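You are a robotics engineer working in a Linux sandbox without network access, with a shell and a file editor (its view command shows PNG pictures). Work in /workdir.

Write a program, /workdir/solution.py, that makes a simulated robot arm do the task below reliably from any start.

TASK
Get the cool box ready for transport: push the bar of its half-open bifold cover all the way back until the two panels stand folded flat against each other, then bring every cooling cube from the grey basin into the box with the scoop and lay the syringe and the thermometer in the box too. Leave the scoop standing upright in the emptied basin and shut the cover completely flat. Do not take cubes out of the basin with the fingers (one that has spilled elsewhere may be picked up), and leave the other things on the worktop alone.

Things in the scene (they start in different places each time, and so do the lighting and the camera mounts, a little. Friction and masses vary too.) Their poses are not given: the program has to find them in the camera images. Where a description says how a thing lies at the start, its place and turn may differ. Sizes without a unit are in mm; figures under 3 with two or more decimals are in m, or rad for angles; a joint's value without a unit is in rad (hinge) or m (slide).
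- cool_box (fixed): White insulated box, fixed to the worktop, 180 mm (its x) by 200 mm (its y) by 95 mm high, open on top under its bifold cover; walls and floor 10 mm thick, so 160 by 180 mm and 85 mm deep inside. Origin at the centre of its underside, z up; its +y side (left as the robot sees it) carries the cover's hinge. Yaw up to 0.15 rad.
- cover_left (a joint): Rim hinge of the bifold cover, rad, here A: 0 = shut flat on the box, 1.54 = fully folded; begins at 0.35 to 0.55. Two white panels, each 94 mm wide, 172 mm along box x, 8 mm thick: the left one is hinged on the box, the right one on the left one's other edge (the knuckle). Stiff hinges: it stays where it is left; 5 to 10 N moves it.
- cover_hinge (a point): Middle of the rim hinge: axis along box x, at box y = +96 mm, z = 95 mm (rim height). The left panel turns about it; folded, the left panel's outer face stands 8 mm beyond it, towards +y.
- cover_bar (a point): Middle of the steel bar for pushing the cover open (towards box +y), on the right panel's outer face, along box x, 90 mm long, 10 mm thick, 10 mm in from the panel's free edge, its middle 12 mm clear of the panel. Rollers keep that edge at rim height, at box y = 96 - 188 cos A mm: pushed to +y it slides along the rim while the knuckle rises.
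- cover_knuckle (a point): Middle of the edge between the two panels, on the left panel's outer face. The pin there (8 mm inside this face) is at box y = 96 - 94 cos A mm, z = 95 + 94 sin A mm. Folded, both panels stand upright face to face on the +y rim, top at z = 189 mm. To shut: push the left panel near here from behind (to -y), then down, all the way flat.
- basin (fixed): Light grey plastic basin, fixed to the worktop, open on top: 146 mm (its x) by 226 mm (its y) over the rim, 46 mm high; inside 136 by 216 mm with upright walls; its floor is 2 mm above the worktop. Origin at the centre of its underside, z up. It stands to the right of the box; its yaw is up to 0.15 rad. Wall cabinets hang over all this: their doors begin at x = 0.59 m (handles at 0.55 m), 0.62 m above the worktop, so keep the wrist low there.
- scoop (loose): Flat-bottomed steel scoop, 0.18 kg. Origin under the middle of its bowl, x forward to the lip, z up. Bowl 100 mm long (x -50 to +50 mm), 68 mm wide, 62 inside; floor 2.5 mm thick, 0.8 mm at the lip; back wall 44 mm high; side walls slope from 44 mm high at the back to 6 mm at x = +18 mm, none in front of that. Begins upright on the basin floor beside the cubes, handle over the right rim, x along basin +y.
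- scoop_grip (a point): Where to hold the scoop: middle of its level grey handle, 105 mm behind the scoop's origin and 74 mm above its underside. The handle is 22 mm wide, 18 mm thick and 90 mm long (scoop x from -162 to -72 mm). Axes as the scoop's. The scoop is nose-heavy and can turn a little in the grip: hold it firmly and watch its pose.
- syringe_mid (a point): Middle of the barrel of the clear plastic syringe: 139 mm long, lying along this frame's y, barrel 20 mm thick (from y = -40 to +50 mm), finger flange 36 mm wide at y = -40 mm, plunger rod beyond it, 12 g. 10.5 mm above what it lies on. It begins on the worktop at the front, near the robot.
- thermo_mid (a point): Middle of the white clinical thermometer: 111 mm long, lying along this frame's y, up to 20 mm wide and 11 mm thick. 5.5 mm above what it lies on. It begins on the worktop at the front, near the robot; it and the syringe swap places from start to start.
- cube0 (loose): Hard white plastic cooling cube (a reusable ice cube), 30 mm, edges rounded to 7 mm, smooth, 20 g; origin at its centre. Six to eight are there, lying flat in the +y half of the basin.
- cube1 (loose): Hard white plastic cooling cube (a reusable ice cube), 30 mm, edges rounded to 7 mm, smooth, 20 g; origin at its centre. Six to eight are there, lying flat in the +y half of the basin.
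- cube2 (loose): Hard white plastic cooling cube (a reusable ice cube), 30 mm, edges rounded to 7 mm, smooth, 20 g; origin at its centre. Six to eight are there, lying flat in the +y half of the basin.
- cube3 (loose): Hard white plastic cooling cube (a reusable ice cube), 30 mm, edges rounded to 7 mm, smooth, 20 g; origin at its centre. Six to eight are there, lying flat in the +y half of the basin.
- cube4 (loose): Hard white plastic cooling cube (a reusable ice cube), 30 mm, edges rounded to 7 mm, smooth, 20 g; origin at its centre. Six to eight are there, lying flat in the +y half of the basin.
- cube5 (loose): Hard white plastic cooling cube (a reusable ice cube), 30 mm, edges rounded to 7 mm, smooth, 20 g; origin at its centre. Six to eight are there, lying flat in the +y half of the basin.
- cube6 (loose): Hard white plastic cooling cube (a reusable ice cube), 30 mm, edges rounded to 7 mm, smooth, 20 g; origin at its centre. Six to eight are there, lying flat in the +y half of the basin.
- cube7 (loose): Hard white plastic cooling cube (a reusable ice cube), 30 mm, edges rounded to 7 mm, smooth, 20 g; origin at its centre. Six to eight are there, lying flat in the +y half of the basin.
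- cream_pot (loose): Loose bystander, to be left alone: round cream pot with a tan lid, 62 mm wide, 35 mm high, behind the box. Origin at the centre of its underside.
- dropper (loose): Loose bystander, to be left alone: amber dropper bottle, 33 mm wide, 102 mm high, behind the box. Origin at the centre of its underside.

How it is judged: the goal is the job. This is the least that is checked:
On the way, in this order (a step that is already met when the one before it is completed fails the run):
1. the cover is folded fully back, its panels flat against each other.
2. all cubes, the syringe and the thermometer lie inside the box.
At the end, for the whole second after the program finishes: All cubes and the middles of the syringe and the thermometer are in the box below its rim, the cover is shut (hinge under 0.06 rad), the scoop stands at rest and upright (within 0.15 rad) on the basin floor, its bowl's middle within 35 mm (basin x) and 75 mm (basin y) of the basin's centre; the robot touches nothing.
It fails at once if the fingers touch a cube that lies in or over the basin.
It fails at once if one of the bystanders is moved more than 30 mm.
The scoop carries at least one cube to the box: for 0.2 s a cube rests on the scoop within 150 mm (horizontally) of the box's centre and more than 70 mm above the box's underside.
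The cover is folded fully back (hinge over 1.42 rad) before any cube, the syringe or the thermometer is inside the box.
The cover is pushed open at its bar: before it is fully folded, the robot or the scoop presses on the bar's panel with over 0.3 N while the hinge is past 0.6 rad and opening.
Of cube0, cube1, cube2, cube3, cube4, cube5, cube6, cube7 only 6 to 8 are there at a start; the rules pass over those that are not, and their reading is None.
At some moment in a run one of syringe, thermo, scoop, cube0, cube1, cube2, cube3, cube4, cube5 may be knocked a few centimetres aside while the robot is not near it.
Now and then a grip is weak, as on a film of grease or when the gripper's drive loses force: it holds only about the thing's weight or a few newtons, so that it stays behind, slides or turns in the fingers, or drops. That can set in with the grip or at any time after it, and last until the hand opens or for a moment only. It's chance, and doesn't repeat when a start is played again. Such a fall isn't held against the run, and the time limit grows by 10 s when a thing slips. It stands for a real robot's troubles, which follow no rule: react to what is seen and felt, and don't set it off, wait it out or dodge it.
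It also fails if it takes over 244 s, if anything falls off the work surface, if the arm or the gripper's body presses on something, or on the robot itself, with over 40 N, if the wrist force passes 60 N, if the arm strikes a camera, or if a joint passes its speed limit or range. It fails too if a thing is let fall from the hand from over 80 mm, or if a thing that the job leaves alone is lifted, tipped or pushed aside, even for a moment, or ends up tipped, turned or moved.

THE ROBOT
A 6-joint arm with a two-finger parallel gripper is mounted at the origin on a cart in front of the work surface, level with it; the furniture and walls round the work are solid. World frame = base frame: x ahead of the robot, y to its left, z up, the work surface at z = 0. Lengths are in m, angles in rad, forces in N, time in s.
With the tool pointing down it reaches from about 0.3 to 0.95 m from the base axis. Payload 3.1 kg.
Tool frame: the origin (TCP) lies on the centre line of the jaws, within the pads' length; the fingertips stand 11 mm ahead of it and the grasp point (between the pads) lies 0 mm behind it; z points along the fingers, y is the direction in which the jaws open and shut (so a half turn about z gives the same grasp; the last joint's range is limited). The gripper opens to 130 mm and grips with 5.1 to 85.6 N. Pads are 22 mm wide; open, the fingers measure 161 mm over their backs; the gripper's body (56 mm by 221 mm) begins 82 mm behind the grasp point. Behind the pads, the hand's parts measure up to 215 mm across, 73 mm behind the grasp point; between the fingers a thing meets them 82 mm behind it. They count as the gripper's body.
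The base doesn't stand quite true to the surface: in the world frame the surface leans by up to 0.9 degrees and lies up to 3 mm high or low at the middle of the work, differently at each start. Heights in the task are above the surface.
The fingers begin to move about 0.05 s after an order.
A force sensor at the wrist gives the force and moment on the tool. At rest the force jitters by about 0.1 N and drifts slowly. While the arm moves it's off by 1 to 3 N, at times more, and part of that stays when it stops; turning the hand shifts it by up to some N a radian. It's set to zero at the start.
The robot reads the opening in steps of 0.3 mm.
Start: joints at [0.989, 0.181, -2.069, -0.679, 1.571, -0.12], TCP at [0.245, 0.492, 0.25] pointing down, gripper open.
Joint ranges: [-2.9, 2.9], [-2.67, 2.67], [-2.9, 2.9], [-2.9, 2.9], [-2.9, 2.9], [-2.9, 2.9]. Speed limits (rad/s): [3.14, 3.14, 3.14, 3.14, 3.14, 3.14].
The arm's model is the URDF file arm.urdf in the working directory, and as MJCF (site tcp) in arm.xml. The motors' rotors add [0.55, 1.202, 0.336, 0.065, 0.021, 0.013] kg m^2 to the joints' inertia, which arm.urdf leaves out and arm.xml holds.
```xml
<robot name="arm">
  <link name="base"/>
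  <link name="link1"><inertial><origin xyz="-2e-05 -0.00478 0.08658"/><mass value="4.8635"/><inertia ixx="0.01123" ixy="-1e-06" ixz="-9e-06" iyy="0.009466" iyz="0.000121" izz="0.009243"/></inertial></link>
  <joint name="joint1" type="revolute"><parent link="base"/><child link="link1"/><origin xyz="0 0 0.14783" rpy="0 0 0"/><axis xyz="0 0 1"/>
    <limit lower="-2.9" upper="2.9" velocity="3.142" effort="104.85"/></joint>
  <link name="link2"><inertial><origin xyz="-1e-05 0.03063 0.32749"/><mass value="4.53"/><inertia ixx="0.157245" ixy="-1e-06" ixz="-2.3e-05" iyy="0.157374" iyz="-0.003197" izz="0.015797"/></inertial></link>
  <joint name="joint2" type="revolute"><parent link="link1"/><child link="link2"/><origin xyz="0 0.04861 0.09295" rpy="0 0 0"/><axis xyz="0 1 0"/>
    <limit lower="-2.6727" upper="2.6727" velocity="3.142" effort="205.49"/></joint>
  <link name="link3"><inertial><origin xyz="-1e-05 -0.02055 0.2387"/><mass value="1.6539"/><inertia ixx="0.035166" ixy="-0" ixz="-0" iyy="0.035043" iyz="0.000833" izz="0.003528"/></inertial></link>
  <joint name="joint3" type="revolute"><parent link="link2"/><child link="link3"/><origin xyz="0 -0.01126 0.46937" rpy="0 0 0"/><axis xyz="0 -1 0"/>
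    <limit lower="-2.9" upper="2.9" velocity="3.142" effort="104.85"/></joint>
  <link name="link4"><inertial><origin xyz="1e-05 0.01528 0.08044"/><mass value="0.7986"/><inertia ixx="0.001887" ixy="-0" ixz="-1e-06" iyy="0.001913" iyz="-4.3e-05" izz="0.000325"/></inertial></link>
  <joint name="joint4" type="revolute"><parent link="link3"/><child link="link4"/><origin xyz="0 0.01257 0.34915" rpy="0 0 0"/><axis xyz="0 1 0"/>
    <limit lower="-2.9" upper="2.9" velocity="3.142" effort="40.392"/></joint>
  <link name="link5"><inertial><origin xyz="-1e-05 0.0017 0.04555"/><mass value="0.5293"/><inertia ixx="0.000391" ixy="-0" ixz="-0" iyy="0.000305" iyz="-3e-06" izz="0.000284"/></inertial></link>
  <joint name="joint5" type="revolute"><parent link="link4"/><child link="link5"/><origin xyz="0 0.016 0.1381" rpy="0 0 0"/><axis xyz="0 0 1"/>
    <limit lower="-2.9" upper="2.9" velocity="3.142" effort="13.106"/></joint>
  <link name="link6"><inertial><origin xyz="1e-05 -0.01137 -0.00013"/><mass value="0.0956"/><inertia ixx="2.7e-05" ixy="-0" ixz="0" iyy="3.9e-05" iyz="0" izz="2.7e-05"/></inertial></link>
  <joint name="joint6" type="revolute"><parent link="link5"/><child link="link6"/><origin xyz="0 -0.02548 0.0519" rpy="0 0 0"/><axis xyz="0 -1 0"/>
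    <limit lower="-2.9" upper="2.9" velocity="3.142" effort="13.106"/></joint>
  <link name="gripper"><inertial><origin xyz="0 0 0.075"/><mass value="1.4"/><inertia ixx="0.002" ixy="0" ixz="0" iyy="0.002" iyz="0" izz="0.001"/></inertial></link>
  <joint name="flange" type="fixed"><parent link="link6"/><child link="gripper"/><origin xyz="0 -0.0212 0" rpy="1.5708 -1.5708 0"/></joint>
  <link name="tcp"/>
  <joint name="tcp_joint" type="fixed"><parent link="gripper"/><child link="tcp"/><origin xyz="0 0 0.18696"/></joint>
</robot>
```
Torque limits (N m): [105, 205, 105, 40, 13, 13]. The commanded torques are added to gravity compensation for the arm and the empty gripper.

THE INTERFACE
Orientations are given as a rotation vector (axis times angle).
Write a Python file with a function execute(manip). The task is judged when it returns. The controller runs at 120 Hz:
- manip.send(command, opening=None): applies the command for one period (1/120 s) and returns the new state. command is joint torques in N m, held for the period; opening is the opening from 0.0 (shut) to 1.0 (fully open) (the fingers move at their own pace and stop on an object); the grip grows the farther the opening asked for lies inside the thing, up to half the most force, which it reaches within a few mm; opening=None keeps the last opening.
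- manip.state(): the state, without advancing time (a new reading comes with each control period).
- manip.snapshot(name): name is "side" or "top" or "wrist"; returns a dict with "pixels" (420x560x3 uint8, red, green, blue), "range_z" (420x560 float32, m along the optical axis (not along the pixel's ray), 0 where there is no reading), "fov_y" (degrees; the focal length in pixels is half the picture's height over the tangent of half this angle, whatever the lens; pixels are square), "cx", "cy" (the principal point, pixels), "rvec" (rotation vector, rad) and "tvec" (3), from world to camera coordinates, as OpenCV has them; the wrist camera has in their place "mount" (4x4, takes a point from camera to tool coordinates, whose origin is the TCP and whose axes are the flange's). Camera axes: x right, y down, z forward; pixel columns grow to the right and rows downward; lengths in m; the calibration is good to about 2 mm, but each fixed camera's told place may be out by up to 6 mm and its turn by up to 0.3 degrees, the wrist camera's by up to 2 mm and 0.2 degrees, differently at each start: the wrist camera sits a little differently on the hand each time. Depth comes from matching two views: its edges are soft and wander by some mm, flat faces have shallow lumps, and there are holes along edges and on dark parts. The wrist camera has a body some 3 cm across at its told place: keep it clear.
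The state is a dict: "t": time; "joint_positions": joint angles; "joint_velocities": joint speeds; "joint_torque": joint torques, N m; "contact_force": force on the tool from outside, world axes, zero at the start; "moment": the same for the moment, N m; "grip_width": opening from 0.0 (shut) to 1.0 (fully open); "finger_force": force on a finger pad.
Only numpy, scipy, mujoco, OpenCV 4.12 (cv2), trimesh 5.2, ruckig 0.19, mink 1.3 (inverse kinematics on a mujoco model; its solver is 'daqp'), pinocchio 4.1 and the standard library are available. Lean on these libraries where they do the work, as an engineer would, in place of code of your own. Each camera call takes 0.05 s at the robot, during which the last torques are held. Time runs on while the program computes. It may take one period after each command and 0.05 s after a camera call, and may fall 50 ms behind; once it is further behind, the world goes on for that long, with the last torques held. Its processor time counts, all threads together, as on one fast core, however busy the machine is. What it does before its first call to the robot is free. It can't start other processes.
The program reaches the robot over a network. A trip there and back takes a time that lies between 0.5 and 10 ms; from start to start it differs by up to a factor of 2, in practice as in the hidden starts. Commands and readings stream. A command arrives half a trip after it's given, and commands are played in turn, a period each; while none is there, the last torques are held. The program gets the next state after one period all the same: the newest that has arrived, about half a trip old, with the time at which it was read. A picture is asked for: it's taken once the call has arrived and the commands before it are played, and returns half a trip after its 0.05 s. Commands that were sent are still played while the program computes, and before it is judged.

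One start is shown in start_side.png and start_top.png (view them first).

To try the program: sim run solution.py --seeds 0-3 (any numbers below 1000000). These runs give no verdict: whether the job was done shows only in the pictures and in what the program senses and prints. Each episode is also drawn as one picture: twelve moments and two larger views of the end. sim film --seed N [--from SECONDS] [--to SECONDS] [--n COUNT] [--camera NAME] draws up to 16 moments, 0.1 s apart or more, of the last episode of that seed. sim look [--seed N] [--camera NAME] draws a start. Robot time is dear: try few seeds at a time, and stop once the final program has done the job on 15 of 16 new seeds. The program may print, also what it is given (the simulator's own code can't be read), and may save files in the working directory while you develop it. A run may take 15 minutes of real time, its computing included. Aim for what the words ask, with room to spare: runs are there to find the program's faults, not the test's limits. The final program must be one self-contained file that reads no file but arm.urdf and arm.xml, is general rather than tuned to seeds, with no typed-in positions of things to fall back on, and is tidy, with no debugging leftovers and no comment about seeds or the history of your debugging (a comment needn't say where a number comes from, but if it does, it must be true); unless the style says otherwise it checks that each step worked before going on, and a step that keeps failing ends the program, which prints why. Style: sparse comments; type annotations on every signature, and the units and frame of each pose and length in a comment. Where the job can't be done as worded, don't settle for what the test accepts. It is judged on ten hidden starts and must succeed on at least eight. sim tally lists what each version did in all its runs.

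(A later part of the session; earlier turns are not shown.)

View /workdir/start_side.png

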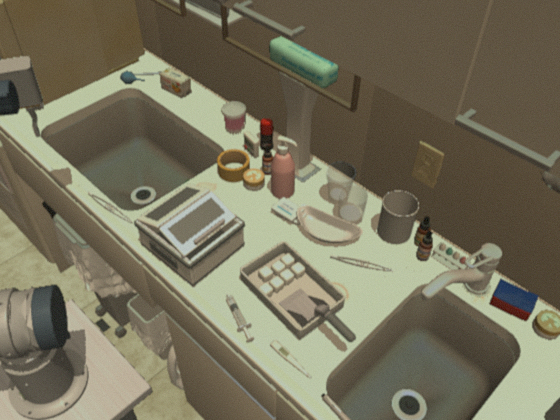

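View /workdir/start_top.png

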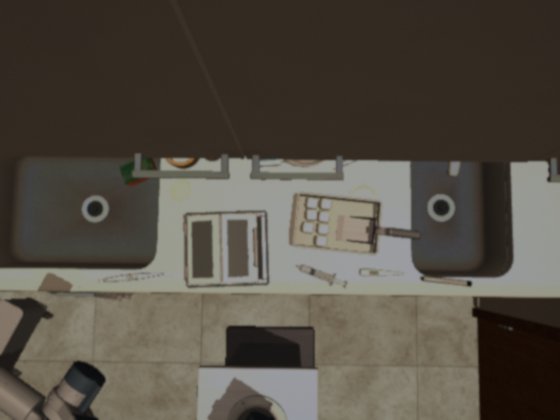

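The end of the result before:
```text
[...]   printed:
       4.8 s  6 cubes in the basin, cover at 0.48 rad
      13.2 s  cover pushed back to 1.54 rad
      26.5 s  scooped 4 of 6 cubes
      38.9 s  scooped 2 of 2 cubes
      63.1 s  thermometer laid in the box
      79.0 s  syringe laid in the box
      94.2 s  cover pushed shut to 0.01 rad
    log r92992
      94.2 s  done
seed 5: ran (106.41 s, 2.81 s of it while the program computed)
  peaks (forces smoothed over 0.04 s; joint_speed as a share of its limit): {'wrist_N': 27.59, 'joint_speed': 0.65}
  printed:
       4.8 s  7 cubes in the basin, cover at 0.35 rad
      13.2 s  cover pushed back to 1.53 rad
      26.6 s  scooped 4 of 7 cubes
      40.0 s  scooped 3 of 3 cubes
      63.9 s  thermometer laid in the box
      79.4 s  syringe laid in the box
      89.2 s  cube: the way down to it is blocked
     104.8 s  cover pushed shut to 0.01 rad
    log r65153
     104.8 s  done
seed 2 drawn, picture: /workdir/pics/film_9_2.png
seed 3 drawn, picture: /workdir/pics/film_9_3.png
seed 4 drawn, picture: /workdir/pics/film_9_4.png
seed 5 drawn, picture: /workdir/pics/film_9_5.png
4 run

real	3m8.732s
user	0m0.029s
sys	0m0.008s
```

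```bash
cd /workdir; python dev/lg.py r21206 13 37; cp pics/a.png pics/c1.png; cp pics/b.png pics/c2.png; python dev/lg.py r65153 60 105
```

View /workdir/pics/c1.png

View /workdir/pics/c2.png

View /workdir/pics/b.png

```text
open_cover         4.9   13.4  
take_scoop        13.4   17.9 (array([ 0.   , -0.   , -0.001]), array([-0.41 , -0.426,  0.192])) 
recover_scoop     17.9   19.3  
check_scoop       27.9   28.2 (array([ 0.001, -0.002, -0.004]), array([-0.7  ,  0.005, -0.901])) 
take_scoop        19.3   28.2 (array([ 0.001, -0.002, -0.004]), array([-0.7  ,  0.005, -0.901])) 
check_scoop       29.0   29.3 (array([-0.   , -0.002, -0.002]), array([-0.586, -0.229, -0.891])) 
check_scoop       30.1   30.4 (array([ 0.   , -0.011, -0.003]), array([-0.196, -0.522, -0.796])) 
check_scoop       36.0   36.3 (array([ 0.015, -0.009,  0.002]), array([-0.204, -0.857, -0.451])) 
dig               29.3   36.3 (array([ 0.015, -0.009,  0.002]), array([-0.204, -0.857, -0.451])) [{'lane': np.float64(0.0), 'start': np.float64(6.938893903907228e-17), 'behind': [(np.float64(-0.108), 0.046)]}]
pour              36.3   41.4 (array([ 0.003, -0.03 , -0.008]), array([-0.035, -0.074, -0.794])) 
lay_in_box        59.7   63.9  [{'name': 'thermometer', 'middle': array([ 0.425, -0.118,  0.011]), 'yaw': 4.545218917258435, 'ends': array([-0.046,  0.066]), 'width': 0.02, 'thickness': 0.011}]
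pick              69.7   74.8  [{'name': 'syringe', 'middle': array([ 0.389, -0.234,  0.021]), 'yaw': 1.9766780446984242, 'ends': array([-0.074,  0.067]), 'width': 0.02, 'thickness': 0.021}]
lay_in_box        74.8   79.4  [{'name': 'syringe', 'middle': array([ 0.389, -0.235,  0.02 ]), 'yaw': 5.106738935553334, 'ends': array([-0.066,  0.076]), 'width': 0.02, 'thickness': 0.021}]
pick              85.2   89.2  [{'name': 'cube', 'middle': array([0.455, 0.141, 0.062]), 'yaw': np.float64(0.7853981633974483), 'ends': array([-0.015,  0.015]), 'width': 0.03, 'thickness': 0.03}]
shut_cover        95.6  104.8
```

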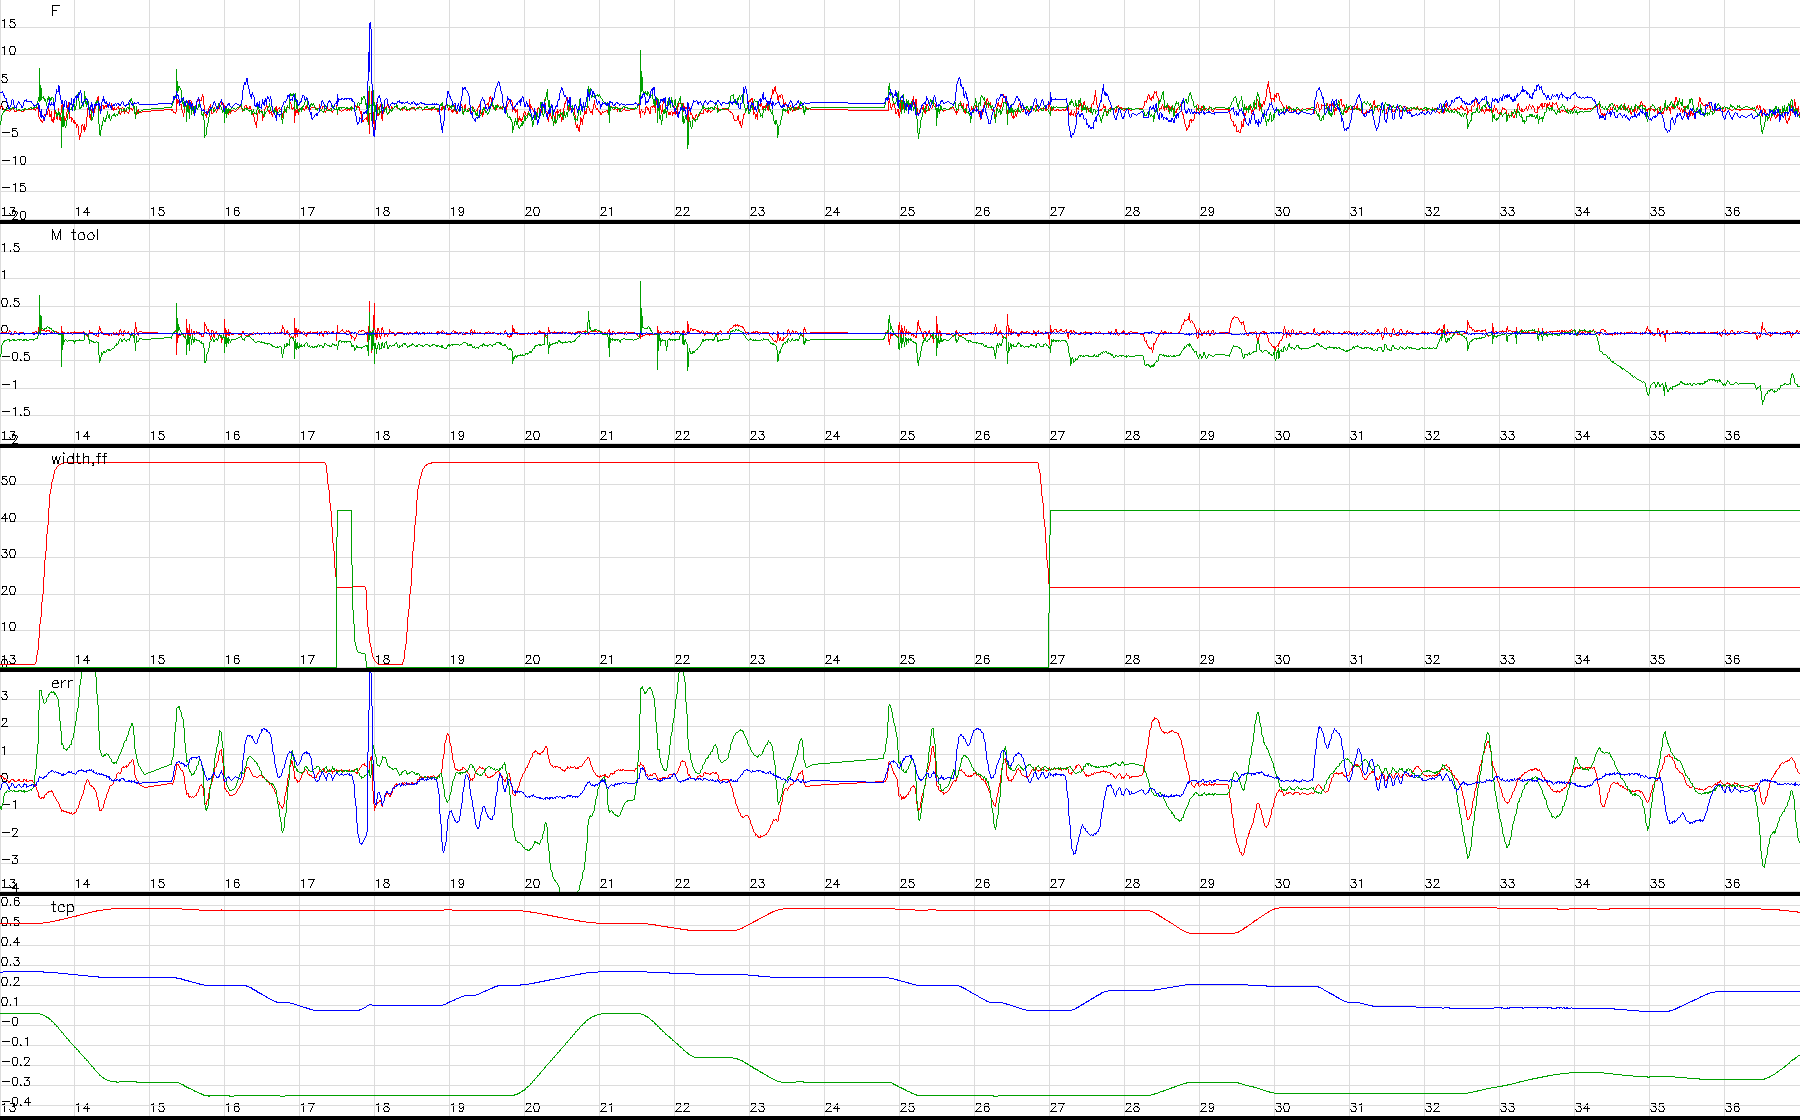

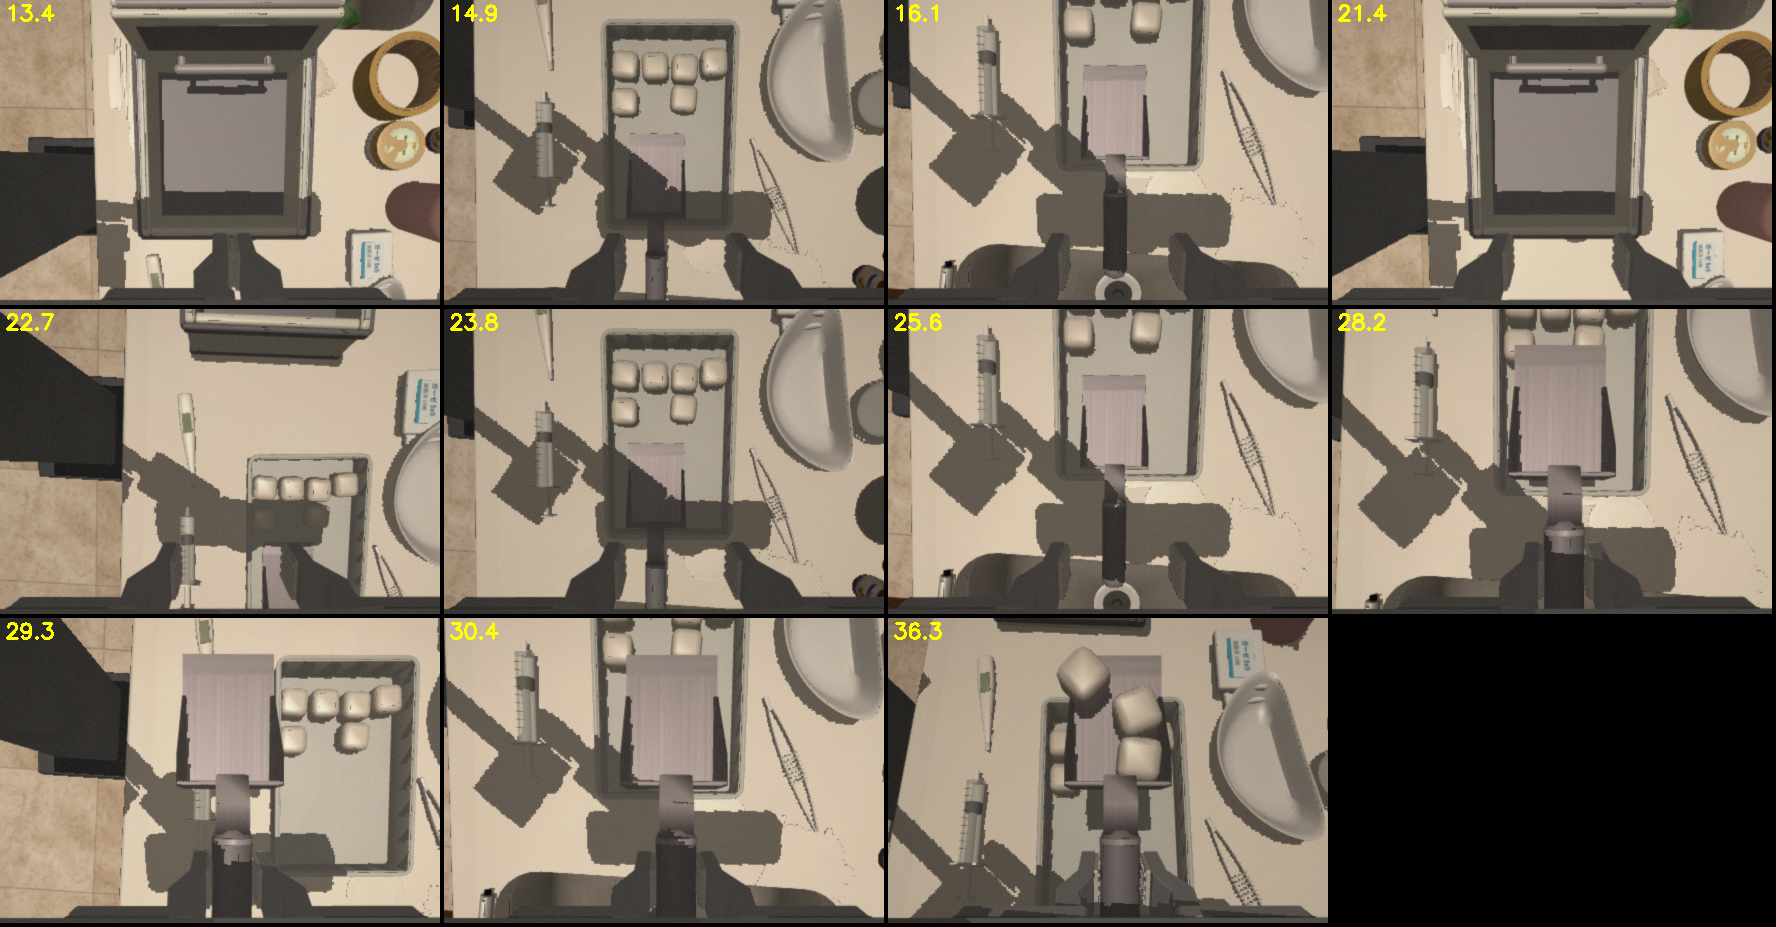

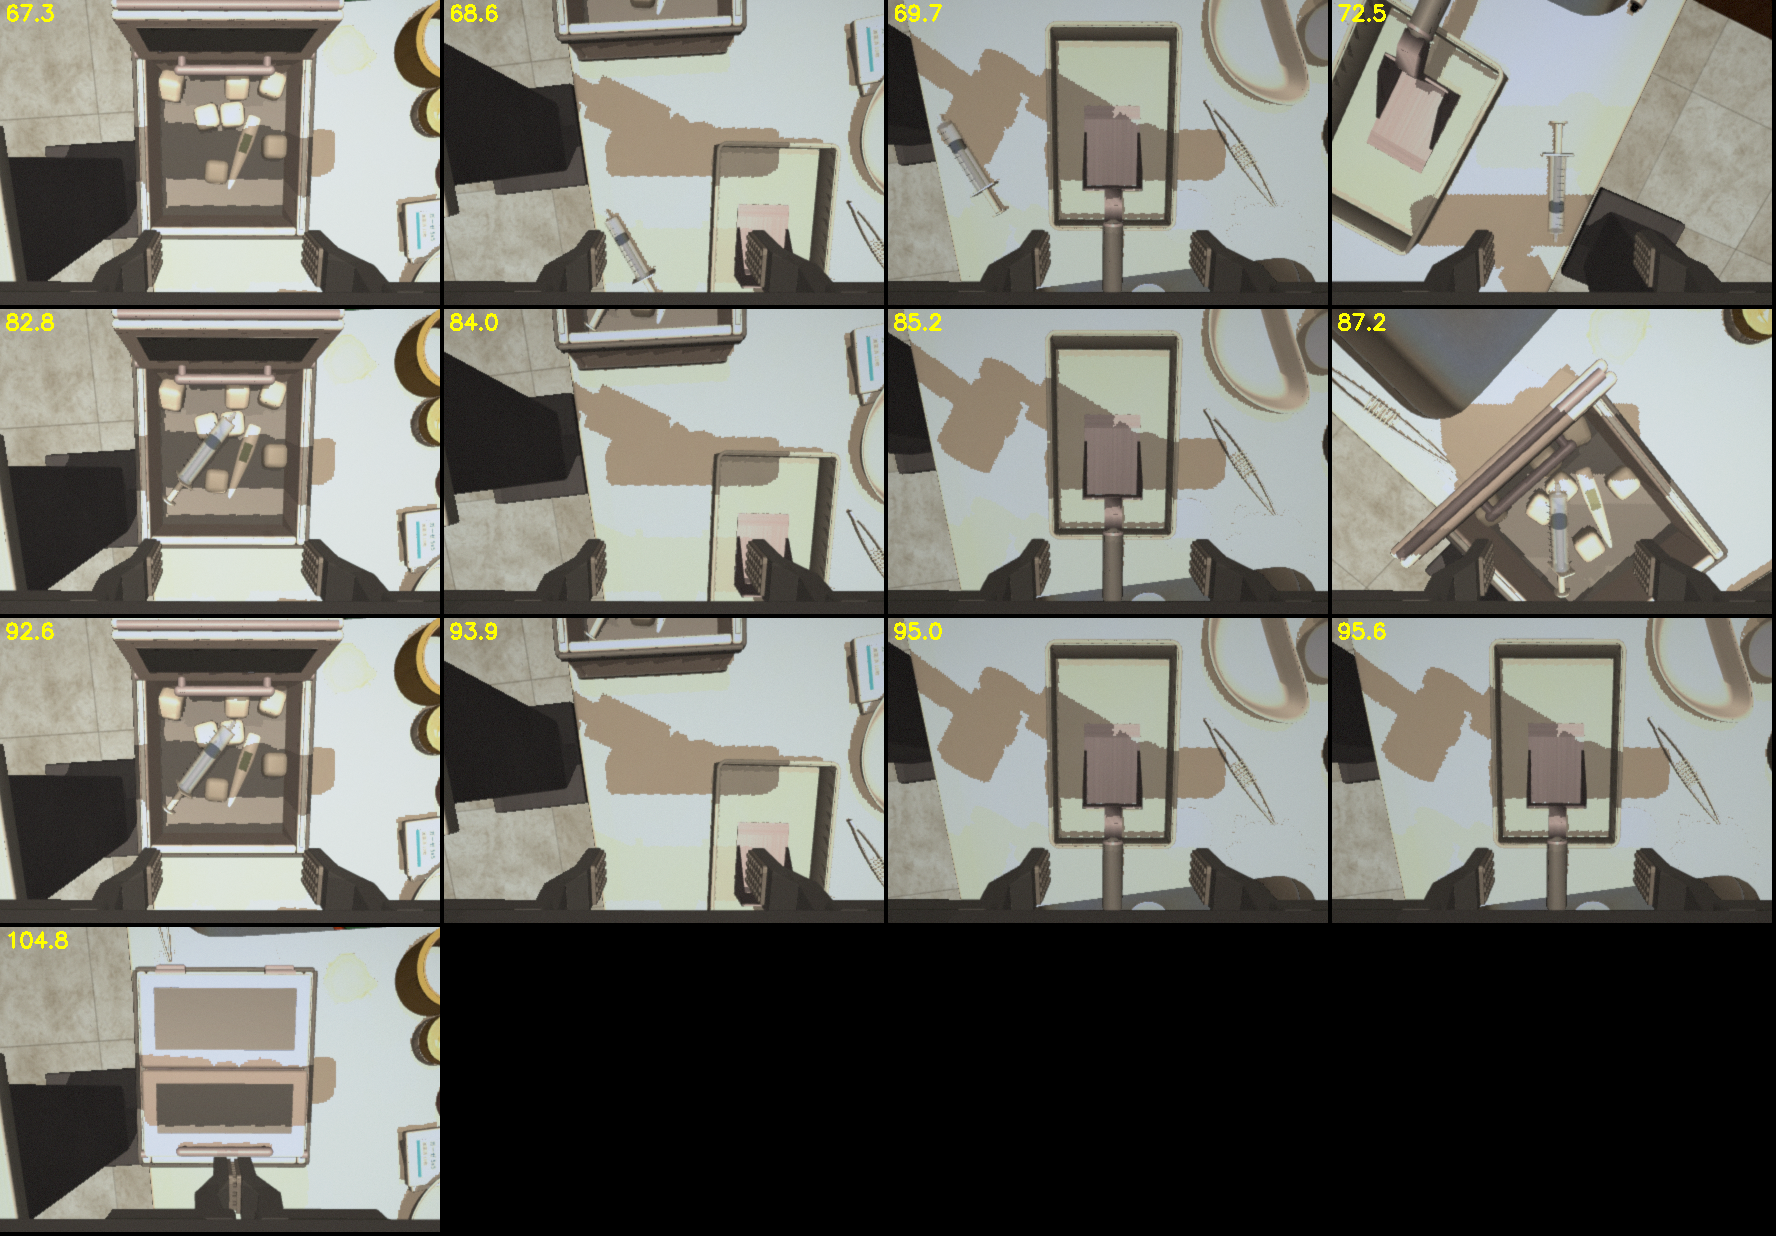

